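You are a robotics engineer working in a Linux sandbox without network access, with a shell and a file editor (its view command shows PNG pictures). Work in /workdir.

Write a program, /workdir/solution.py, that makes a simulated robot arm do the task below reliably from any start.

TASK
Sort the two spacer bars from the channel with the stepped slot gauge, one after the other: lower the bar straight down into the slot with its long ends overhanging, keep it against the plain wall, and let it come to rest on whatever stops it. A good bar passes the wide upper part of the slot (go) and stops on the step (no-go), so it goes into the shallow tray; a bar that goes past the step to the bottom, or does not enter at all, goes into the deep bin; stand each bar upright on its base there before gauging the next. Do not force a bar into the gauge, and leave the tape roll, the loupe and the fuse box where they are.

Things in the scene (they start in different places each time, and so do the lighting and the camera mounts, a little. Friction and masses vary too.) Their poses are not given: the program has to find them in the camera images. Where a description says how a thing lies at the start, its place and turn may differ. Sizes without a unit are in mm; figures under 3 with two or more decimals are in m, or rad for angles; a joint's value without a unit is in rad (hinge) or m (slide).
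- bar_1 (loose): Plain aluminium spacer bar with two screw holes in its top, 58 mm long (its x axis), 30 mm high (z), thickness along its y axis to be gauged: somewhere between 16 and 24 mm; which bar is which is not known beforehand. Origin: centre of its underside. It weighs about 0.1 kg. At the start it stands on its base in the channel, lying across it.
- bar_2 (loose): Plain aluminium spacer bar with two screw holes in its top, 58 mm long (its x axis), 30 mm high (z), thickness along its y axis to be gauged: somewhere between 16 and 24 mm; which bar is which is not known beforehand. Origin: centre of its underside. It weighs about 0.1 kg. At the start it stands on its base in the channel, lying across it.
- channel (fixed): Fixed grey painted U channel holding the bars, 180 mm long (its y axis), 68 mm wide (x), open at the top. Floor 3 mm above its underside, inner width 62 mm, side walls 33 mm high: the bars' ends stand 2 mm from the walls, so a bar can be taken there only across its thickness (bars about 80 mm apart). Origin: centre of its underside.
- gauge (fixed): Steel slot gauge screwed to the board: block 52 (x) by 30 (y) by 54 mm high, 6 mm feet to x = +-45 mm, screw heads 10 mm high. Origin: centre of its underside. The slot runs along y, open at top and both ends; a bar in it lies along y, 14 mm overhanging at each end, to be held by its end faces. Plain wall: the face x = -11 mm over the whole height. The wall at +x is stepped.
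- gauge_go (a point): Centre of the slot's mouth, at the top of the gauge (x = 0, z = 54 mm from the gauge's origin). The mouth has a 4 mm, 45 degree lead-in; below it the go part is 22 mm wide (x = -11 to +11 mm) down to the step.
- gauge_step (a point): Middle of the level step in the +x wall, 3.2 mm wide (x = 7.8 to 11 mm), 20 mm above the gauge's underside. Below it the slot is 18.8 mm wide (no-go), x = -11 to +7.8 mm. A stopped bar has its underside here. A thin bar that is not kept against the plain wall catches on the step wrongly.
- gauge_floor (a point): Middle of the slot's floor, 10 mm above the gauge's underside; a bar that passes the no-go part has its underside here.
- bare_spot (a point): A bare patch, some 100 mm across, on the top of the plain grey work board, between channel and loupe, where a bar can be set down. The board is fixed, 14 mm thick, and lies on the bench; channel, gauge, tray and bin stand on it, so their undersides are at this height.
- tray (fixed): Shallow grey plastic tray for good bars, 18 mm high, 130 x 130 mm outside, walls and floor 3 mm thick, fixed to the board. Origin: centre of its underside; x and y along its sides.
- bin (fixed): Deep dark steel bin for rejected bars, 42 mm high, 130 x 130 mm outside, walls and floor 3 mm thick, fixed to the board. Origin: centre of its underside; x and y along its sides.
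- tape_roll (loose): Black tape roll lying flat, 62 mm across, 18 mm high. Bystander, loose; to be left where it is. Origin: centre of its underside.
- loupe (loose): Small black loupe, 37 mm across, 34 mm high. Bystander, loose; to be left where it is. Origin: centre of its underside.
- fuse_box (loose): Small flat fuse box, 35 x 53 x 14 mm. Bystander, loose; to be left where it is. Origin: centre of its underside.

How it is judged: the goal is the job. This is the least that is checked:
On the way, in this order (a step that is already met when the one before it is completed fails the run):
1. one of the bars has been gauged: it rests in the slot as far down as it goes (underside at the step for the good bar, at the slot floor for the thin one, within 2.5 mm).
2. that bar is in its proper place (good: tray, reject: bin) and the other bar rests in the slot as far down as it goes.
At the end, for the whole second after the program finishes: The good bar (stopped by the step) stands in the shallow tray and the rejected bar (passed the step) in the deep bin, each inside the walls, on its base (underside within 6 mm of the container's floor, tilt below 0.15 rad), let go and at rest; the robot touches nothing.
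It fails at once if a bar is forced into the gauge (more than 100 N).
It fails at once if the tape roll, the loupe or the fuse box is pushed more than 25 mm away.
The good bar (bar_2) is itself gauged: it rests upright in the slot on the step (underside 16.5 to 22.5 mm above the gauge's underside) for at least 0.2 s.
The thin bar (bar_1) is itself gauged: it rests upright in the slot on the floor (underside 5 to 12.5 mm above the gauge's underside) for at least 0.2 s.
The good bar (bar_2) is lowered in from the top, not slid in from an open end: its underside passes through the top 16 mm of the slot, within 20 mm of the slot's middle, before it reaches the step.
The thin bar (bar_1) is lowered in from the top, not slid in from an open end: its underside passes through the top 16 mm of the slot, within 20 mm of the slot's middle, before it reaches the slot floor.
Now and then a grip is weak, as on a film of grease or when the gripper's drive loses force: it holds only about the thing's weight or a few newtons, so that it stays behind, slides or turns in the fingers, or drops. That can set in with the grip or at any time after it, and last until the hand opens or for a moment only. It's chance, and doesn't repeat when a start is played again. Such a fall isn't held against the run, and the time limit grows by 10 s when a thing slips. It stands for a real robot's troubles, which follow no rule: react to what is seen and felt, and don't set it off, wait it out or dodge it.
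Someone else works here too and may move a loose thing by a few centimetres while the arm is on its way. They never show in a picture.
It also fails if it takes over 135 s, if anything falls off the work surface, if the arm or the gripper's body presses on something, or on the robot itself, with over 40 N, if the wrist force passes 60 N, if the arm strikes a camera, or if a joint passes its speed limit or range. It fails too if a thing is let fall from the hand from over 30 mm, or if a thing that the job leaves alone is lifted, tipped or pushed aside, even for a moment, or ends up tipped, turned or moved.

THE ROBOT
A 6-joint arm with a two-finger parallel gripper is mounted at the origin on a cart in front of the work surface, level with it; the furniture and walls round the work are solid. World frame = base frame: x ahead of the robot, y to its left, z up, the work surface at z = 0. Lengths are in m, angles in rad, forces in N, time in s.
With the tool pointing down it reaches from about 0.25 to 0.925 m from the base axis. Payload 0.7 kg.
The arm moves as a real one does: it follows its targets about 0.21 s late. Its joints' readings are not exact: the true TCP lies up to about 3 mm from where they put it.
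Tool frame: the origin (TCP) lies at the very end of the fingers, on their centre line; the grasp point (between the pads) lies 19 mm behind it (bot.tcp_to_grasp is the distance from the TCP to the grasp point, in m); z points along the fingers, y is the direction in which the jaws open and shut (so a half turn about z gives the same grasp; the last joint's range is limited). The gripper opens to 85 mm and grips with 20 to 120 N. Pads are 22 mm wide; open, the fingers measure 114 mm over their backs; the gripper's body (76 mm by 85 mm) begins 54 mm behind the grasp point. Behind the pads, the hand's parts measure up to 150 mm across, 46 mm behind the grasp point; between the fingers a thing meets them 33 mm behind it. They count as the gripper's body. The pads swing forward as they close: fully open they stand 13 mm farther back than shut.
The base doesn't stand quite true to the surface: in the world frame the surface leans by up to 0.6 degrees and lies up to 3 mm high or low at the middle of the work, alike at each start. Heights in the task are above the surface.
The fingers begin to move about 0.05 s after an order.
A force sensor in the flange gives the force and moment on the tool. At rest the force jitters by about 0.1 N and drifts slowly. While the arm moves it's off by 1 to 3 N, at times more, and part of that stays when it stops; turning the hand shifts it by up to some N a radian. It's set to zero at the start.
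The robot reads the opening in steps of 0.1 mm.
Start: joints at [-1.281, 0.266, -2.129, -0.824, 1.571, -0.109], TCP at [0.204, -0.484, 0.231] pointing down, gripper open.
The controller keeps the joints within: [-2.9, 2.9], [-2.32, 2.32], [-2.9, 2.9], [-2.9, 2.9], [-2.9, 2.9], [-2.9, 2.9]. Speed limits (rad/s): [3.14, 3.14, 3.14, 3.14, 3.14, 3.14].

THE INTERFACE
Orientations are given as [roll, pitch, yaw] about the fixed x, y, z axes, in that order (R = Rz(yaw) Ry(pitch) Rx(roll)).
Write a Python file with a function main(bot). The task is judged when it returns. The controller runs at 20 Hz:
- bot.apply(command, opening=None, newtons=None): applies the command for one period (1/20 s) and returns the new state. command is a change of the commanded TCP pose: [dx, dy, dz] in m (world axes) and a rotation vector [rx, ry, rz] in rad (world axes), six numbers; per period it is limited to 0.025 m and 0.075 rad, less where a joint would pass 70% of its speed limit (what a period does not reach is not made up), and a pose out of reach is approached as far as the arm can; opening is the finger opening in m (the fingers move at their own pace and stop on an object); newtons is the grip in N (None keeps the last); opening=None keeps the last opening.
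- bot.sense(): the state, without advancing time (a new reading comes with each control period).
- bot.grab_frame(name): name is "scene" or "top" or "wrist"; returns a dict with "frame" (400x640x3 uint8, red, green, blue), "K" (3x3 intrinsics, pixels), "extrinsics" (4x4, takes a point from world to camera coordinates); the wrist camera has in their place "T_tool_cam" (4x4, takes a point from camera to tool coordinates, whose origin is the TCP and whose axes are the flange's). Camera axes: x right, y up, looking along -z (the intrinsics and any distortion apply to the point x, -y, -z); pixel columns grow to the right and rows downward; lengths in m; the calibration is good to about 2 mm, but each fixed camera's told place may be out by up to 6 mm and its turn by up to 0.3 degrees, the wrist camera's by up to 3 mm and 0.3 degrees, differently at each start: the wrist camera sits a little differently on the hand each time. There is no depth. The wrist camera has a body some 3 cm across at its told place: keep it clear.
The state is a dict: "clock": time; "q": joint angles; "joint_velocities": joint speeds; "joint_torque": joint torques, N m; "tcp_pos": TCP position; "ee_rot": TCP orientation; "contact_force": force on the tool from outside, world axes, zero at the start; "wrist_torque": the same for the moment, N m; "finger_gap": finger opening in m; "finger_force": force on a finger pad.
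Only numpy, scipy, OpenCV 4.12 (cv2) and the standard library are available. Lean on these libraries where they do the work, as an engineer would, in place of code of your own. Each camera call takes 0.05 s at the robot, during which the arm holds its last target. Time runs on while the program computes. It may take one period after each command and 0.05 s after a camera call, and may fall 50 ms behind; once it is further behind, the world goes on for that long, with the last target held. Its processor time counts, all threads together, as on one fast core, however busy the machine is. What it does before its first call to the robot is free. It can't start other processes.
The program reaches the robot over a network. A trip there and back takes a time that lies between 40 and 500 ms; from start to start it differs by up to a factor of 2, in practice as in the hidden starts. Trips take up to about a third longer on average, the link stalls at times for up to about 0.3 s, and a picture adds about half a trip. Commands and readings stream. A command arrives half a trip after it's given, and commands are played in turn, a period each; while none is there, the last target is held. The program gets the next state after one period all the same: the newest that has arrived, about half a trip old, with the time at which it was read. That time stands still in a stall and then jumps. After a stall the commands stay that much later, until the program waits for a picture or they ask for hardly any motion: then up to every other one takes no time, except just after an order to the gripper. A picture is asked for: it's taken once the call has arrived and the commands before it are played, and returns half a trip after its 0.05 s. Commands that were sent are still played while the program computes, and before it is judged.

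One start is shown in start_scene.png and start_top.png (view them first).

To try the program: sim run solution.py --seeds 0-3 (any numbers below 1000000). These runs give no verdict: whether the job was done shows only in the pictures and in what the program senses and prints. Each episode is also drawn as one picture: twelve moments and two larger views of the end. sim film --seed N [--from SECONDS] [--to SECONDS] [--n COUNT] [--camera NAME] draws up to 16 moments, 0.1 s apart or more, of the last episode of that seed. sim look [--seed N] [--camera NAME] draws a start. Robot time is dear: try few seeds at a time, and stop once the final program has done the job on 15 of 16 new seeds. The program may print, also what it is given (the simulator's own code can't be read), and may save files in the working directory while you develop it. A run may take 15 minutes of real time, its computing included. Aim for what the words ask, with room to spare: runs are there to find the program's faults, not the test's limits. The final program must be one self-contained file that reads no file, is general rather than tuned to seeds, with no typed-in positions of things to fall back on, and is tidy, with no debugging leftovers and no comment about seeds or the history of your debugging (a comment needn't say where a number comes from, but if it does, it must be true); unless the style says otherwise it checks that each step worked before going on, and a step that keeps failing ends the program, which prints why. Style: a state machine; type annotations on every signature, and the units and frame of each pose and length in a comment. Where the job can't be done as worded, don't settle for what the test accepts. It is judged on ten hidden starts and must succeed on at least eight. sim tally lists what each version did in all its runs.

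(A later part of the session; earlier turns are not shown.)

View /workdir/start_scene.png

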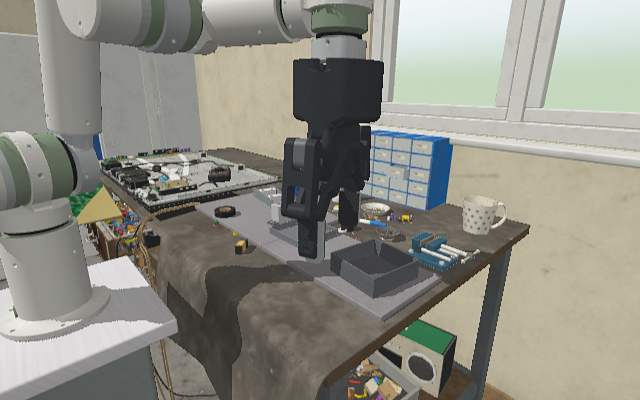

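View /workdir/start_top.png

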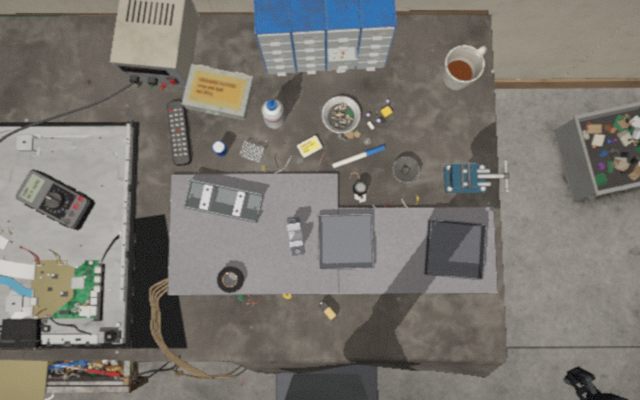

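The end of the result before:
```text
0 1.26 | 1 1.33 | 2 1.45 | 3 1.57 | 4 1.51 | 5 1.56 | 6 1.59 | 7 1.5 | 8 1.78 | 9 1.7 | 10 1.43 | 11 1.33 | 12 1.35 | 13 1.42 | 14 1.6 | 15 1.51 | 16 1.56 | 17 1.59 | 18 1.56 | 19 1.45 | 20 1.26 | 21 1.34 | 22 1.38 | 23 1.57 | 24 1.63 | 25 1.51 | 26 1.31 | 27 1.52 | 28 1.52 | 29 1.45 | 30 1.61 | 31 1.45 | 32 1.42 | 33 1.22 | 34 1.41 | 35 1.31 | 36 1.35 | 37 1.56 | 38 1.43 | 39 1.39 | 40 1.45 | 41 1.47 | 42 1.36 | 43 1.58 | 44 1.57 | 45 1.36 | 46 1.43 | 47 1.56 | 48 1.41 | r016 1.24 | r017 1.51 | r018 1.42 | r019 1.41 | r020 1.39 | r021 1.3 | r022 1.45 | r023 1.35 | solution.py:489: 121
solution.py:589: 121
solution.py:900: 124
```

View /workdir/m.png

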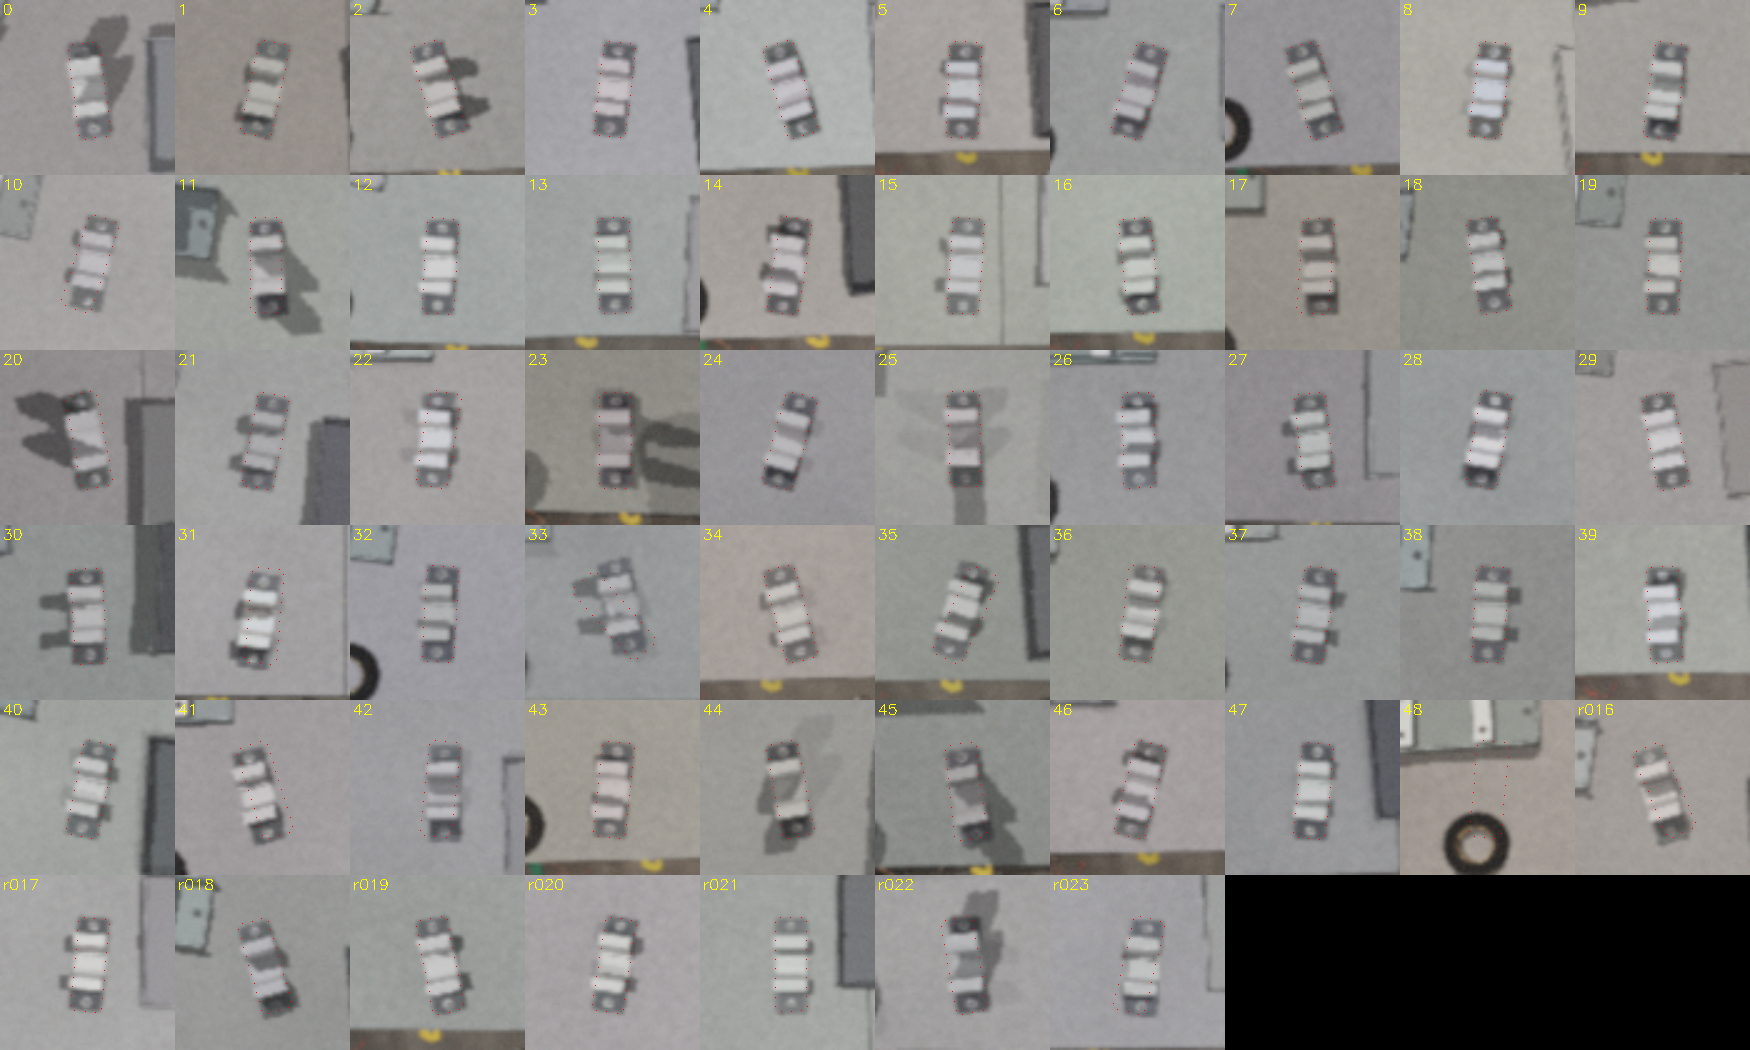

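```bash
cd /workdir && sed -n 1,620p solution.py
```

```bash
cd /workdir && cat t13.py; cat devtail.py; cat ed.py
```

```text
"""Gauge two spacer bars in a stepped slot and sort them into a tray (good) and a bin (reject).

Each bar is lifted from the channel across its thickness, stood on the bare board, taken again by its
end faces, lowered into the slot along the plain wall, let go, read, and stood in its container.
Things are found by fitting their edges to the camera pictures.

Units: m, rad, N and s unless a comment says mm. A Pose is a 4x4 matrix; its comment names the parent
frame. The world frame is the robot's base frame; the tool frame has z along the fingers, y along the
jaws and the wrist camera on its +x side. Each thing's own frame is the one given in the task.
"""
from __future__ import annotations

import itertools
from collections import Counter
from dataclasses import dataclass, field
from enum import Enum, auto
from functools import lru_cache
from typing import Any, Callable, Iterator, Sequence

import cv2
import numpy as np
from scipy import ndimage, signal
from scipy.optimize import minimize
from scipy.spatial.transform import Rotation

Array = np.ndarray
Pose = np.ndarray  # 4x4, takes a point (m) from a thing's frame to its parent frame

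MM = 1e-3
UP = np.array([0.0, 0.0, 1.0])

# The things (m); heights are above the underside of the thing named.
BAR_COUNT = 2
BOARD_TOP = 14 * MM
BAR_LENGTH, BAR_HEIGHT, HOLE_PITCH = 58 * MM, 30 * MM, 36 * MM
CHANNEL_FLOOR = CONTAINER_FLOOR = 3 * MM
TRAY_HEIGHT, BIN_HEIGHT = 18 * MM, 42 * MM
GAUGE_TOP, GAUGE_MOUTH, GAUGE_STEP, GAUGE_FLOOR = 54 * MM, 50 * MM, 20 * MM, 10 * MM
GO_WIDTH, NO_GO_WIDTH = 22 * MM, 18.8 * MM
CLUTTER_HEIGHT, CLUTTER_MARGIN = 60 * MM, 55 * MM  # the bench round the board counts as this high from this far out

# Motion.
PERIOD = 0.05  # s
TRAVEL_SPEED, CARRY_SPEED, CLIMB_SPEED, SLOT_SPEED, CREEP_SPEED = 0.35, 0.2, 0.12, 0.03, 0.003  # m/s
TURN_SPEED = 1.2  # rad/s
CRUISE_HEIGHT = 72 * MM  # of the empty hand's TCP above the board
CARRY_HEIGHT = 72 * MM  # of a carried bar's underside above the board
CREEP_ZONE = 2 * MM  # the arm creeps at least this far either side of an expected contact
SLIDE = 8 * MM  # and this much more above it if the grip has faltered
OVERTRAVEL = 2 * MM  # it gives up this far below the zone
BOARD_LEAN = 0.0105  # rad at most; it widens the zone away from the gauge

# Grip and touch.
FULL_OPENING, RELEASE_PLAY = 85 * MM, 7 * MM
APPROACH_PLAYS = (18 * MM, 10 * MM)  # opening beyond a bar's width on the way in: usual, and where room is short
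PAD_GIVE = 0.7 * MM  # the finger gap reads about this much less than the width of a gripped thing
TIP_HEIGHT = 13.5 * MM  # of the fingertips above what a bar stands on
RIGHTING_SLANTS = np.radians([53, -37])  # rad about the jaws, a quarter turn apart; less on the camera's side
GRIP_FORCE, TOUCH_FORCE, WALL_FORCE, BUMP_FORCE = 25.0, 3.5, 3.5, 15.0  # N
PRESS_GAIN = 0.15 * MM  # m/s of sideways correction for each N of wall force error

# Vision: the least mean edge strength at which a fit is believed.
GAUGE_RATING, CONTAINER_RATING, BAR_RATING, HELD_RATING, SIDE_RATING = 0.6, 0.3, 0.52, 0.5, 0.3
HOLE_CONTRAST = 0.32  # least log ratio of the grey levels round and in a screw hole
MAP_CELL = 3 * MM
FLAT, FLAT_AND_HEIGHT, SHIFT = (0, 1, 5), (0, 1, 2, 5), (0, 1, 2)  # choices of axes for refine


class StepFailed(Exception):
    """A step did not work; the message says why."""


class BarLost(StepFailed):
    """The bar is no longer between the fingers."""


# ---------------------------------------------------------------- geometry

def pose(position: Sequence[float] = (0, 0, 0), rotvec: Sequence[float] = (0, 0, 0)) -> Pose:
    """A pose from a position (m) and a rotation vector (rad)."""
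    result = np.eye(4)
    result[:3, :3] = cv2.Rodrigues(np.array(rotvec, float))[0]
    result[:3, 3] = position
    return result


def level(position: Sequence[float], yaw: float) -> Pose:
    """The pose of an upright thing at a position (m, world) turned by yaw (rad)."""
    return pose(position, (0, 0, yaw))


def transform(frame: Pose, points: Array) -> Array:
    """Points (m) given in a frame, expressed in that frame's parent."""
    return points @ frame[:3, :3].T + frame[:3, 3]


def yaw_of(frame: Pose) -> float:
    """Heading (rad) of a frame's x axis in the world."""
    return float(np.arctan2(frame[1, 0], frame[0, 0]))


def heading(tool: Pose) -> float:
    """Direction (rad, world) of the camera's side of a tool whose jaws are level."""
    return float(np.arctan2(tool[0, 1], -tool[1, 1]))


def pointing_down(position: Sequence[float], yaw: float) -> Pose:
    """Tool pose (world) with the TCP at position (m) and the given heading (rad)."""
    return level(position, yaw) @ pose(rotvec=(np.pi, 0, 0))


def shifted(where: Pose, shift: Array) -> Pose:
    """A pose (world) moved by shift (m, world)."""
    return pose(shift) @ where


def turned(where: Pose, rotvec: Array) -> Pose:
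    """A pose (world) turned about its own origin by a rotation vector (rad, world axes)."""
    return pose(where[:3, 3], rotvec) @ pose(-where[:3, 3]) @ where


def at_height(where: Pose, z: float) -> Pose:
    """A pose (world) moved to height z (m)."""
    return shifted(where, UP * (z - where[2, 3]))


def difference(start: Pose, end: Pose) -> Array:
    """Shift (m) and rotation vector (rad), both in world axes, from one pose to another."""
    return np.r_[end[:3, 3] - start[:3, 3], Rotation.from_matrix(end[:3, :3] @ start[:3, :3].T).as_rotvec()]


def apart(a: Pose, b: Pose) -> float:
    """Level distance (m) between two poses (world)."""
    return float(np.linalg.norm(a[:2, 3] - b[:2, 3]))


def half_turn_nearest(yaw: float, near: float) -> float:
    """yaw plus the number of half turns that brings it closest to near (rad)."""
    return near + (yaw - near + np.pi / 2) % np.pi - np.pi / 2


# ---------------------------------------------------------------- edge models

@dataclass
class Model:
    """The edges of a thing and the boxes that can hide them, in mm in its own frame."""
    edges: list[tuple[Array, Array]] = field(default_factory=list)
    boxes: list[tuple[Sequence[float], Sequence[float]]] = field(default_factory=list)

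    def loop(self, corners: Sequence[Sequence[float]]) -> Model:
        """Add a closed polygon of edges (mm)."""
        points = np.array(corners, float)
        self.edges += zip(points, np.roll(points, -1, axis=0))
        return self

    def rectangle(self, x: float, y: float, z: float) -> Model:
        """Add a centred, level rectangle with half sides x and y at height z (mm)."""
        return self.loop([(-x, -y, z), (x, -y, z), (x, y, z), (-x, y, z)])

    def circle(self, x: float, y: float, z: float, radius: float) -> Model:
        """Add a level circle (mm)."""
        angles = np.linspace(0, 2 * np.pi, 20, endpoint=False)
        return self.loop([(x + radius * np.cos(a), y + radius * np.sin(a), z) for a in angles])

    def prism(self, profile: Sequence[tuple[float, float]], y: float) -> Model:
        """Add the edges of an (x, z) profile drawn out from -y to y (mm)."""
        for side in (-y, y):
            self.loop([(x, side, z) for x, z in profile])
        self.edges += [(np.array([x, -y, z]), np.array([x, y, z])) for x, z in profile]
        return self

    def samples(self, spacing: float, eye: Array) -> tuple[Array, Array]:
        """Points (m) and directions of the edges seen from eye; all in the model's frame, m."""
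        points, directions = [], []
        for start, end in self.edges:
            length = np.linalg.norm(end - start)
            count = max(1, round(length * MM / spacing))
            points.append(start + np.outer((np.arange(count) + 0.5) / count, end - start))
            directions.append(np.tile((end - start) / length, (count, 1)))
        points, directions = np.vstack(points), np.vstack(directions)
        rays = eye / MM - points + 1e-9
        seen = np.ones(len(points), bool)
        for low, high in self.boxes:
            a, b = (np.add(low, 0.05) - points) / rays, (np.subtract(high, 0.05) - points) / rays
            enter, leave = np.minimum(a, b).max(axis=1), np.maximum(a, b).min(axis=1)
            seen &= (enter > leave) | (leave < 0)
        return points[seen] * MM, directions[seen]


def block_model(x: float, y: float, z: float) -> Model:
    """A block with sides x, y, z (mm) and its origin at the centre of its underside."""
    model = Model(boxes=[((-x / 2, -y / 2, 0), (x / 2, y / 2, z))])
    return model.prism([(-x / 2, 0), (x / 2, 0), (x / 2, z), (-x / 2, z)], y / 2)


def bar_sizes(thickness: float) -> Array:
    """A bar's extent (m) along its own axes, given its thickness (m)."""
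    return np.array([BAR_LENGTH, thickness, BAR_HEIGHT])


def holes_model() -> Model:
    """The two screw holes in a bar's top."""
    return Model().circle(-18, 0, 30, 2.7).circle(18, 0, 30, 2.7)


def bar_model(thickness: float) -> Model:
    """A bar of the given thickness (m) with its two screw holes."""
    block = block_model(58, thickness / MM, 30)
    return Model(block.edges + holes_model().edges, block.boxes)


def channel_model() -> Model:
    """The U channel."""
    walls = [((-34, -90, 0), (-31, 90, 33)), ((31, -90, 0), (34, 90, 33)), ((-34, -90, 0), (34, 90, 3))]
    profile = [(-34, 0), (34, 0), (34, 33), (31, 33), (31, 3), (-31, 3), (-31, 33), (-34, 33)]
    return Model(boxes=walls).prism(profile, 90)


def gauge_model() -> Model:
    """The slot gauge with its feet."""
    boxes = [((x0, -15, 0), (x1, 15, z)) for x0, x1, z in [
        (-45, 45, 6), (-26, 26, 10), (-26, -11, 50), (-26, -15, 54), (7.8, 26, 20), (11, 26, 50), (15, 26, 54)]]
    profile = [(-45, 0), (45, 0), (45, 6), (26, 6), (26, 54), (15, 54), (11, 50), (11, 20), (7.8, 20),
               (7.8, 10), (-11, 10), (-11, 50), (-15, 54), (-26, 54), (-26, 6), (-45, 6)]
    model = Model(boxes=boxes).prism(profile, 15)
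    for x, radius in itertools.product((-37, 37), (2.1, 4.6)):  # screw heads and their sockets
        model.circle(x, 0, 10, radius)
    return model


def tape_model() -> Model:
    """The room that the tape roll takes up."""
    return Model(boxes=[((-x, -y, 0), (x, y, 18)) for x, y in ((31, 14), (25, 25), (14, 31))])


def container_model(height: float) -> Model:
    """The tray or the bin, by its height (m)."""
    top = height / MM
    walls = [((-65, -65, 0), (-62, 65, top)), ((62, -65, 0), (65, 65, top)), ((-65, -65, 0), (65, -62, top)),
             ((-65, 62, 0), (65, 65, top)), ((-65, -65, 0), (65, 65, 3))]
    return Model(block_model(130, 130, top).edges, walls).rectangle(62, 62, top).rectangle(62, 62, 3)


# ---------------------------------------------------------------- vision

class View:
    """One picture, with the pose of its camera in the world frame."""

    def __init__(self, frame: Array, intrinsics: Array, camera: Pose) -> None:
        self.image = np.asarray(frame, np.float32)
        self.eye = camera[:3, 3]
        self.projection = np.asarray(intrinsics) @ np.diag([1, -1, -1]) @ np.linalg.inv(camera)[:3]
        self.slopes: dict[float, list[Array]] = {}
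        self.last_row = len(self.image)  # edges below this row of the picture are ignored

    def project(self, points: Array) -> Array:
        """Pixels of world points (m)."""
        scaled = points @ self.projection[:, :3].T + self.projection[:, 3]
        return (scaled[..., :2] / scaled[..., 2:]).astype(np.float32)

    def edge_strength(self, points: Array, directions: Array, blur: float) -> Array:
        """How clearly an edge runs through each world point (m; n x m x 3) in its direction."""
        if blur not in self.slopes:
            smooth = cv2.GaussianBlur(self.image, (0, 0), blur)
            self.slopes[blur] = [cv2.Sobel(smooth, cv2.CV_32F, *d, scale=blur / 8) for d in ((1, 0), (0, 1))]
        pixels = self.project(points)
        along = self.project(points + MM * directions) - pixels
        along /= np.linalg.norm(along, axis=-1, keepdims=True) + 1e-9
        du, dv = (cv2.remap(slope, pixels, None, cv2.INTER_LINEAR) for slope in self.slopes[blur])
        across = np.linalg.norm(dv * along[..., :1] - du * along[..., 1:], axis=-1)
        lengthwise = np.linalg.norm(du * along[..., :1] + dv * along[..., 1:], axis=-1)
        return (np.log1p(across / 3) - np.log1p(lengthwise / 3)) * (pixels[..., 1] < self.last_row)

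    def scorer(self, model: Model, near: Pose, blur: float) -> Callable[[Array], Array]:
        """A function that rates poses (n x 4 x 4, world, close to near) by their mean edge strength."""
        eye = transform(np.linalg.inv(near), self.eye)
        points, directions = model.samples(np.linalg.norm(eye) * blur / 130, eye)

        def score(poses: Array) -> Array:
            turns = poses[:, :3, :3].transpose(0, 2, 1)
            return self.edge_strength(points @ turns + poses[:, None, :3, 3], directions @ turns, blur).mean(axis=1)
        return score

    def rate(self, model: Model, where: Pose, blur: float = 1.0) -> float:
        """Mean edge strength of a model at a pose (world)."""
        return float(self.scorer(model, where, blur)(where[None])[0])

    def brightness(self, where: Pose, points: Array) -> float:
        """Median grey level at points (mm) given in the frame of a pose (world)."""
        pixels = self.project(transform(where, np.array([points]) * MM))
        return float(np.median(cv2.remap(self.image, pixels, None, cv2.INTER_LINEAR).mean(axis=2))) + 1

    def plan(self, grid: Array, z: float) -> Array:
        """The picture redrawn on a grid of world x, y (m), taking everything to be at height z (m)."""
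        pixels = self.project(np.dstack([grid, np.full(grid.shape[:2], z)]))
        return cv2.remap(self.image, pixels, None, cv2.INTER_LINEAR, borderMode=cv2.BORDER_REPLICATE)


def make_grid(low: Sequence[float], high: Sequence[float], cell: float) -> Array:
    """World x (down the rows) and y (along the columns) between two corners; all in m."""
    return np.dstack(np.meshgrid(*(np.arange(a, b, cell) for a, b in zip(low, high)), indexing="ij"))


def best_peaks(scores: Sequence[Array], grid: Array, base: float, yaws: Array,
               count: int, allowed: Array | None) -> list[Pose]:
    """Poses (world, at height base in m) at the highest peaks of score maps, one map for each yaw."""
    best, turn = np.max(scores, axis=0), np.argmax(scores, axis=0)
    peaks = (best == ndimage.maximum_filter(best, 7)) & (True if allowed is None else allowed)
    cells = np.argwhere(peaks)[np.argsort(-best[peaks])[:count]]
    return [level((*grid[row, column], base), yaws[turn[row, column]]) for row, column in cells]


def search_outline(view: View, outline: Model, grid: Array, base: float, yaws: Array,
                   count: int, allowed: Array | None = None) -> list[Pose]:
    """The best upright poses (world) on a grid for an outline whose thing stands at height base (m)."""
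    cell = grid[1, 0, 0] - grid[0, 0, 0]
    points, directions = outline.samples(cell / 2, UP)
    plan = cv2.GaussianBlur(view.plan(grid, base + points[:, 2].mean()), (0, 0), 0.6)
< truncated lines 319-352 >
...D_TOP, yaws, 10, allowed)


def search_tape(plan: Array, grid: Array, allowed: Array) -> Pose:
    """The pose (world) of the tape roll in a plan: a black ring with lighter board in and round it."""
    radius = np.linalg.norm(make_grid((-60 * MM, -60 * MM), (61 * MM, 61 * MM), MAP_CELL), axis=2) / MM
    core, ring, outside = (cv2.filter2D(plan.mean(axis=2), -1, (mask / mask.sum()).astype(np.float32))
                           for mask in (radius < 14, abs(radius - 25) < 4, abs(radius - 42) < 6))
    return best_peaks([np.minimum(core, outside) / ring], grid, BOARD_TOP, np.zeros(1), 1, allowed)[0]


def search_near(view: View, model: Model, guess: Pose, reach: float, turn: float) -> Pose:
    """The best pose (world) within reach (m) sideways and turn (rad) of a guess."""
    shifts = np.linspace(-reach, reach, 2 * round(reach / (2.5 * MM)) + 1)
    yaws = np.linspace(-turn, turn, 2 * int(np.ceil(turn / 0.06)) + 1)
    offsets = np.array([(x, y, 0) for x in shifts for y in shifts])
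    poses = np.repeat([guess @ level((0, 0, 0), yaw) for yaw in yaws], len(offsets), axis=0)
    poses[:, :3, 3] += np.tile(offsets, (len(yaws), 1))
    scores = np.concatenate([view.scorer(model, guess, 2.5)(chunk) for chunk in np.split(poses, len(yaws))])
    return poses[np.argmax(scores)]


def refine(view: View, model: Model, guess: Pose, axes: Sequence[int],
           blurs: Sequence[float] = (1.8, 1.0)) -> tuple[Pose, float]:
    """Fit a pose (world) and rate it. axes picks from the model's x, y, z and the turns about them."""
    best = guess
    steps = MM * np.eye(3)
    sight = transform(np.linalg.inv(guess), view.eye) - UP * 25 * MM
    steps[2] = 3 * MM * sight / np.linalg.norm(sight)  # height is sought along the line of sight
    for blur in blurs:
        start, score = best, view.scorer(model, best, blur)

        def moved(values: Array) -> Pose:
            change = np.zeros(6)
            change[list(axes)] = values
            return start @ pose(change[:3] @ steps, change[3:] * 0.03)

        def cost(values: Array) -> float:
            return -float(score(moved(values)[None])[0])

        result = minimize(cost, np.zeros(len(axes)), method="Nelder-Mead",
                          options={"initial_simplex": blur * np.eye(len(axes) + 1, len(axes), -1),
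                                   "xatol": 0.05 * blur ** 2, "fatol": 1e-3, "maxfev": 60 * len(axes)})
        best = moved(result.x)
    return best, -float(result.fun)


def best_fit(view: View, model: Model, guesses: Sequence[Pose], axes: Sequence[int]) -> tuple[Pose, float]:
    """The best of the fits from several guesses (world poses), and its rating."""
    return max((refine(view, model, guess, axes, (1.0,)) for guess in guesses), key=lambda fit: fit[1])


def fit_container(view: View, height: float, guess: Pose) -> tuple[Pose, float]:
    """Fit the pose (world) of a container of the given height (m) near a guess, and rate it."""
    model = container_model(height)
    return refine(view, model, search_near(view, model, guess, 20 * MM, 0.12), FLAT)


def step_contrast(view: View, gauge: Pose) -> float:
    """How much lighter the step is than the wall below it, in a view of the +x wall of a gauge pose (world).

    It is above 1 if the step is there, and below 1 if that is the plain wall with the floor in front of it.
    """
    step, below = (view.brightness(gauge, [(x, y, z) for y in range(-12, 13)]) for x, z in ((9.4, 20), (7.8, 15)))
    return step / below


def footprint(grid: Array, where: Pose, half_x: float, half_y: float) -> Array:
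    """Mask of the grid cells within a rectangle (half sides in m) round a pose (world)."""
    local = (grid - where[:2, 3]) @ where[:2, :2]
    return (np.abs(local) < (half_x, half_y)).all(axis=-1)


def distance_to(cells: Array) -> Array:
    """Distance (m) from each cell of the map to the nearest marked one."""
    return ndimage.distance_transform_edt(~cells) * MAP_CELL


@dataclass
class Layout:
    """Poses (world) of the things on the board, and a map of it."""
    channel: Pose
    gauge: Pose
    tray: Pose
    bin: Pose
    tape: Pose
    grid: Array  # world x, y of the map's cells (m)
    bare: Array  # cells where the board is bare
    off_board: Array  # distance (m) from each cell to the board

    def off_board_at(self, points: Array) -> Array:
        """Distance (m) from points (m, world x and y) to the board."""
        cells = np.moveaxis((points - self.grid[0, 0]) / MAP_CELL, -1, 0)
        return ndimage.map_coordinates(self.off_board, cells, order=1, cval=1.0)

    def correct(self, gauge: Pose) -> None:
        """Take a better pose (world) of the gauge, and shift the rest by the top camera's error that it shows."""
        shift = gauge[:3, 3] - self.gauge[:3, 3]
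        self.channel, self.tray, self.bin, self.tape = (
            shifted(where, shift) for where in (self.channel, self.tray, self.bin, self.tape))
        self.gauge, self.grid = gauge, self.grid + shift[:2]


def survey_board(view: View, not_gauge: Sequence[Pose]) -> Layout:
    """Find the things on the board in the top camera's picture; not_gauge are places (world) ruled out."""
    grid = make_grid((0.3, -0.55), (0.85, 0.55), MAP_CELL)
    plan = cv2.GaussianBlur(view.plan(grid, BOARD_TOP), (0, 0), 0.8)
    half_turn = np.radians(np.arange(-90, 90, 4))

    outline = Model().rectangle(33, 90, 33)
    for y in (-40, 40):  # the bars stand about here, which tells the channel from other oblongs
        outline.loop([(-29, y - 10, 33), (29, y - 10, 33), (29, y + 10, 33), (-29, y + 10, 33)])
    channel, _ = best_fit(view, channel_model(), search_outline(view, outline, grid, BOARD_TOP, half_turn, 1), FLAT)

    ring = footprint(grid, channel, 60 * MM, 115 * MM) & ~footprint(grid, channel, 42 * MM, 98 * MM)
    colour = np.median(plan[ring], axis=0)
    smooth = cv2.morphologyEx(plan.mean(axis=2), cv2.MORPH_GRADIENT, np.ones((3, 3))) < 0.08 * colour.mean()
    alike = (np.abs(plan / colour - 1) < 0.2).all(axis=2) & smooth
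    patches, _ = ndimage.label(ndimage.binary_opening(alike, iterations=2))
    bare = patches == np.bincount(patches[ring & (patches > 0)]).argmax()

    free = ~footprint(grid, channel, 80 * MM, 130 * MM)
    squares = search_outline(view, Model().rectangle(64, 64, 25), grid, BOARD_TOP, half_turn[11:34], 30, free)
    squares = [squares[0]] + [square for square in squares if apart(square, squares[0]) > 0.12][:1]
    if len(squares) < 2:
        raise StepFailed("the top camera does not show both the tray and the bin")
    dark, light = sorted(squares, key=lambda s: np.percentile(plan[footprint(grid, s, 0.05, 0.05)], 90))
    tray, _ = refine(view, container_model(TRAY_HEIGHT), light, FLAT, (1.0,))
    deep_bin, _ = refine(view, container_model(BIN_HEIGHT), dark, FLAT, (1.0,))

    fixed = footprint(grid, channel, 55 * MM, 110 * MM)
    for container in (tray, deep_bin):
        fixed |= footprint(grid, container, 85 * MM, 85 * MM)
    hull = cv2.convexHull(cv2.findNonZero((bare | fixed).astype(np.uint8)))
    free = ndimage.binary_erosion(cv2.fillConvexPoly(np.zeros(bare.shape, np.uint8), hull, 1), iterations=8) & ~fixed
    for place in not_gauge:
        free &= ~footprint(grid, place, 15 * MM, 15 * MM)
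    fits = [refine(view, gauge_model(), guess, FLAT, (1.0,)) for guess in search_gauge(plan, grid, half_turn[::2], free)]
    gauge = fits[np.argmax([rating - 0.12 * np.sqrt(rank) for rank, (_, rating) in enumerate(fits)])][0]

    fixed |= footprint(grid, gauge, 55 * MM, 25 * MM)
    tape = search_tape(plan, grid, free & ~fixed)
    board = ndimage.binary_fill_holes(bare | fixed | footprint(grid, tape, 31 * MM, 31 * MM))
    return Layout(channel, gauge, tray, deep_bin, tape, grid, bare, distance_to(board))


# ---------------------------------------------------------------- finding bars

@dataclass
class Sighting:
    """A bar as seen in a picture."""
    pose: Pose  # world
    thickness: float  # m

    @property
    def centre(self) -> Array:
        """Middle of the bar (m, world)."""
        return transform(self.pose, UP * BAR_HEIGHT / 2)


def hole_pairs(view: View, grid: Array, base: float) -> Iterator[Pose]:
    """Poses (world) of upright bars that would explain two dark dots; base (m) is their likely level."""
    grey = np.log(view.plan(grid, base + BAR_HEIGHT).mean(axis=2) + 12)
    grey = cv2.GaussianBlur(grey, (0, 0), 1.0)
    ring = cv2.circle(np.zeros((13, 13), np.uint8), (6, 6), 5, 1)
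    contrast = cv2.erode(grey, ring) - grey  # high only where it is darker than everywhere on a ring round it
    labels, count = ndimage.label(contrast > 0.7 * HOLE_CONTRAST)
    dots = [np.append(grid[labels == label].mean(axis=0), base + BAR_HEIGHT) for label in range(1, count + 1)
            if contrast[labels == label].max() > HOLE_CONTRAST]
    for a, b in itertools.combinations(dots, 2):
        top = view.eye + ((a + b) / 2 - view.eye) * HOLE_PITCH / np.linalg.norm(b - a)
        if -18 * MM < top[2] - a[2] < 62 * MM:
            yield level(top - UP * BAR_HEIGHT, np.arctan2(*(b - a)[1::-1]))


def fit_leaning(view: View, model: Model, guess: Pose) -> tuple[Pose, float]:
    """Fit the pose (world) of a block that may lean on something, and rate it."""
    top = pose(UP * model.boxes[0][1][2] * MM)
    turns = 0.25 * np.r_[np.eye(2, 3), -np.eye(2, 3)]
    return best_fit(view, model, [guess @ top @ pose(rotvec=turn) @ np.linalg.inv(top) for turn in turns], range(6))


def find_upright_bars(view: View, near: Array, reach: float, thickness: float | None) -> list[Sighting]:
    """Upright bars within reach (m) of the point near (m, world), which is at their likely underside."""
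    grid = make_grid(near[:2] - reach - 25 * MM, near[:2] + reach + 25 * MM, MM)
    sizes = [thickness] if thickness else np.arange(16, 24.1, 1) * MM
    holes, typical = holes_model(), bar_model(np.mean(sizes))
    guesses = sorted(hole_pairs(view, grid, near[2]), key=lambda guess: -view.rate(typical, guess, 1.8))
    found = []
    for guess in guesses[:4]:
        where, _ = refine(view, holes, guess, FLAT_AND_HEIGHT)
        size = max(sizes, key=lambda size: view.rate(bar_model(size), where))
        where, rating = refine(view, bar_model(size), where, FLAT_AND_HEIGHT, (1.0,))
        if rating < BAR_RATING and not found:
            where, rating = fit_leaning(view, bar_model(size), where)
            rating -= 0.2  # more freedom fits anything a little better
        if rating > BAR_RATING:
            found.append((rating, Sighting(where, size)))
    return [bar for rating, bar in found  # a hole can pair up with some other dot too
            if not any(better > rating and apart(bar.pose, other.pose) < 30 * MM for better, other in found)]


def holes_face(view: View, bar: Pose) -> bool:
    """Whether dark screw holes show where a bar at this pose (world) would have them."""
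    hole, beside = (view.brightness(bar, [(-x, 0, 30), (x, 0, 30)]) for x in (18, 10))
    return hole < 0.72 * beside


def weakest_side(view: View, block: Model, where: Pose, blur: float) -> float:
    """Edge strength of the faintest side of a block's top face at a pose (world)."""
    sides = Model().rectangle(*block.boxes[0][1]).edges
    points = np.array([np.linspace(start, end, 18)[1:-1] for start, end in sides]) * MM
    directions = np.array([[(end - start) / np.linalg.norm(end - start)] for start, end in sides])
    strengths = view.edge_strength(transform(where, points), directions @ where[:3, :3].T, blur)
    return float(np.percentile(strengths, 40, axis=1).min())


def find_fallen_bars(view: View, near: Array, reach: float, thickness: float,
                     allowed: Callable[[Array], Array]) -> list[Sighting]:
    """At most one bar, found by its outline alone, within reach (m) of near (m, world, on the board).

    allowed says at which points (m, world x and y) it may be.
    """
    grid = make_grid(near[:2] - reach - 35 * MM, near[:2] + reach + 35 * MM, 2 * MM)
    too_dark = 0.22 * np.percentile(view.image[::4, ::4], 90)  # for aluminium, even in shadow
    fits = []
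    for turn in ((np.pi / 2, 0, 0), (0, np.pi / 2, 0), (0, 0, 0)):  # on a side, on an end, on its base or top
        x, y, z = np.abs(pose(rotvec=turn)[:3, :3]) @ bar_sizes(thickness) / MM
        block = block_model(x, y, z)
        guesses = search_outline(view, Model().rectangle(x / 2, y / 2, z), grid, near[2],
                                 np.radians(np.arange(0, 180, 6)), 15, allowed(grid))
        for guess in sorted(guesses, key=lambda guess: -weakest_side(view, block, guess, 2.5))[:3]:
            where, _ = refine(view, block, guess, FLAT_AND_HEIGHT)
            if view.brightness(where, [(along * x, 0, z) for along in (-0.3, 0, 0.3)]) > too_dark:
                fits.append((weakest_side(view, block, where, 1.0), where, block, pose(UP * z * MM / 2, turn)))

    fits.sort(key=lambda fit: -fit[0])
    for lying_flat, (rating, where, block, middle) in [(True, fit) for fit in fits] + [(False, fit) for fit in fits[:3]]:
        if not lying_flat:
            where, _ = fit_leaning(view, block, where)
            rating = weakest_side(view, block, where, 1.0) / 2
        if rating > SIDE_RATING and -7 * MM < where[2, 3] - near[2] < (10 if lying_flat else 45) * MM:
            options = [where @ middle @ pose(rotvec=(flip, 0, 0)) @ pose(-UP * BAR_HEIGHT / 2) for flip in (0, np.pi)]
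            away, facing = sorted(options, key=lambda bar: bar[:3, 2] @ (view.eye - where[:3, 3]))
            return [Sighting(facing if holes_face(view, facing) else away, thickness)]
    return []


def find_in_hand(view: View, tool: Pose, hold: Pose, thickness: float) -> Pose | None:
    """The bar's pose in the tool frame, allowing for a slide or a turn from hold; None if it is not seen."""
    model, unmoved = bar_model(thickness), tool @ hold
    axes = (*SHIFT, 3 + int(np.abs(hold[1, :3]).argmax()))  # it can turn only about the jaws

    def merit(fit: tuple[Pose, float]) -> float:
        """A fit's rating, less a charge for how far it would have the bar move."""
        change = difference(unmoved, fit[0])
        return fit[1] - 12 * np.linalg.norm(change[:3]) - 0.4 * np.sqrt(np.linalg.norm(change[3:]))

    pads = pose((0, 0, -10 * MM))
    slides = [pose((x * MM, 0, z * MM)) for x in range(-9, 10, 3) for z in range(-9, 16, 3)]
    fits = []
    for turns, free in (([0.0], SHIFT), (np.arange(-0.96, 1, 0.08), axes)):
        swings = [pads @ pose(rotvec=(0, turn, 0)) @ np.linalg.inv(pads) @ hold for turn in turns]
        poses = np.array([tool @ slide @ swing for slide in slides for swing in swings])
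        guesses = poses[np.argsort(-view.scorer(model, unmoved, 2.5)(poses))[:2]]
        fits += [refine(view, model, guess, free) for guess in (unmoved, *guesses)]
    where, rating = max(fits, key=merit)
    return np.linalg.inv(tool) @ where if rating > HELD_RATING else None
```

```text
from t4 import *
d=pickle.load(open('data/p0.pkl','rb'))['top']
Vs=[(str(i),View(cv2.imread(f'data/top_{i}.png')[...,::-1],d['K'],np.linalg.inv(d['extrinsics']))) for i in range(0,49)]+[(fn[5:9],V(pickle.load(open(fn,'rb')),0)) for fn in sorted(glob.glob('data/r0*'))[16:]]
O=[]
for n,v in Vs:
    L=survey_board(v,[]); plan=v.plan(L.grid,.014)
    b=[np.percentile(plan[footprint(L.grid,s,.05,.05)],90) for s in (L.tray,L.bin)]
    print(n,round(b[0]/b[1],2),end=' | ')
    from dbg import draw
    c=v.project(L.gauge[:3,3]).astype(int); o=cv2.resize(v.image[c[1]-35:c[1]+35,c[0]-35:c[0]+35,::-1].astype('u1'),None,fx=2.5,fy=2.5); draw(o,v,Model().rectangle(45,15,6),L.gauge,(0,0,255),2.5,c-35); cv2.putText(o,n,(2,14),0,.5,(0,255,255)); O.append(o)
O+= [O[0]*0]*3
cv2.imwrite('m.png',np.vstack([np.hstack(O[i:i+10]) for i in range(0,60,10)]))

# ---- development wrapper
import pickle, time, os
_main=main
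def main(bot):
    np.set_printoptions(precision=1,suppress=True,linewidth=200)
    G=globals(); rec={'log':[],'views':[],'fits':[],'marks':[]}; cur={'s':''}
    class B:
        tcp_to_grasp=bot.tcp_to_grasp
        def sense(s): return bot.sense()
        def apply(s,c,o=None,n=None):
            o,n=INJECT(S,cur,o,n)
            st=bot.apply(c,o,n); rec['log'].append((cur['s'],S.arm.target[:3,3]+c[:3],dict(st),S.arm.force_zero.copy(),o)); return st
        def grab_frame(s,n):
            f=bot.grab_frame(n); rec['views'].append((cur['s'],n,f,dict(bot.sense()))); return f
    def now(): return bot.sense()['clock']
    def wrap(name):
        f=getattr(Sorter,name)
        def g(self):
            cur['s']=name; cur['t0']=now(); rec['marks'].append((name,now(),len(rec['log']))); line.append(f'{name}@{now():.1f}')
            return f(self)
        setattr(Sorter,name,g)
    line=[]
    for st in State:
        if st is not State.DONE: wrap(st.name.lower())
    _refine=refine
    def refine2(views,model,guess,axes,blurs=(1.8,1.0)):
        r=_refine(views,model,guess,axes,blurs); rec['fits'].append((len(rec['views'])-1,cur['s'],model.edges,model.boxes,r))
        if cur['s']=='locate_gauge' or (cur['s']=='deliver' and len(model.boxes)>1): line.append(f'[{r[1]:.2f} {r[0][:3,3]*1e3} {np.degrees(yaw_of(r[0])):.1f}]')
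        return r
    G['refine']=refine2
    _fih=find_in_hand
    def fih(view,tool,hold,t):
        r=_fih(view,tool,hold,t)
        if r is not None:
            d=difference(hold,r); line.append(f'(hand {view.rate(bar_model(t),tool@r):.2f} d{d[:3]*1e3} {np.degrees(d[4]):.1f})'); rec['fits'].append((len(rec['views'])-1,'show',bar_model(t).edges,bar_model(t).boxes,(tool@r,0)))
        return r
    G['find_in_hand']=fih
    _sb=Sorter.spot_bar
    def sb(self,view,near,reach):
        r=_sb(self,view,near,reach)
        if r is None: line.append('(none)')
        else:
            line.append(f'(bar {view.rate(bar_model(r.thickness),r.pose):.2f} t{r.thickness*1e3:.1f} d{(r.pose-self.expected)[:3,3]*1e3} z{(r.pose[2,3]-self.board)*1e3:.1f} up{r.pose[2,2]:.0f})'); m=bar_model(r.thickness); rec['fits'].append((len(rec['views'])-1,'show',m.edges,m.boxes,(r.pose,0)))
        return r
    Sorter.spot_bar=sb
    _sc=step_contrast
    def sc(v,g):
        r=_sc(v,g); line.append(f'(step {r:.2f})'); return r
    G['step_contrast']=sc
    _lo=Arm.lower
    def lo(self,stops,**k):
        r=_lo(self,stops,**k); line.append(f'(low {r} {(self.state["tcp_pos"][2]-np.array(stops))*1e3})'); return r
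    Arm.lower=lo
    _to=Arm.touch
    def to(self,d,l):
        p=self.tool[:3,3]; r=_to(self,d,l); line.append(f'(wall {r} {(self.tool[:3,3]-p)@d*1e3:.1f})'); return r
    Arm.touch=to
    _gr=Arm.grip
    def gr(self,w):
        r=_gr(self,w); line.append(f'(gap {r*1e3:.1f} F{self.state["finger_force"]:.0f})'); return r
    Arm.grip=gr
    cv2.setNumThreads(1)
    _ps=Sorter.place_along_slot
    def ps(self):
        r=_ps(self); line.append(f'(y {r*1e3:.0f})'); return r
    Sorter.place_along_slot=ps
    S=Sorter(B())
    try: S.run()
    finally:
        print(' '.join(line).replace(' find@','\nfind@').replace(' insert@','\ninsert@').replace(' deliver@','\ndeliver@'),'end',now())
        n=f'data/r{len([f for f in os.listdir("data") if f.startswith("r")]):03d}_{int(rec["views"][0][2]["frame"].sum())%1000}.pkl'; print(n)
        pickle.dump(rec,open(n,'wb'))
def INJECT(S,cur,o,n): return o,n
def edit(*pairs,f='solution.py'):
    s=open(f).read()
    for a,b in pairs:
        if isinstance(a,tuple):
            i=s.index(a[0]); j=s.index(a[1],i); s=s[:i]+b+s[j:]
        else:
            assert s.count(a)==1,(s.count(a),a); s=s.replace(a,b)
    open(f,'w').write(s)
```

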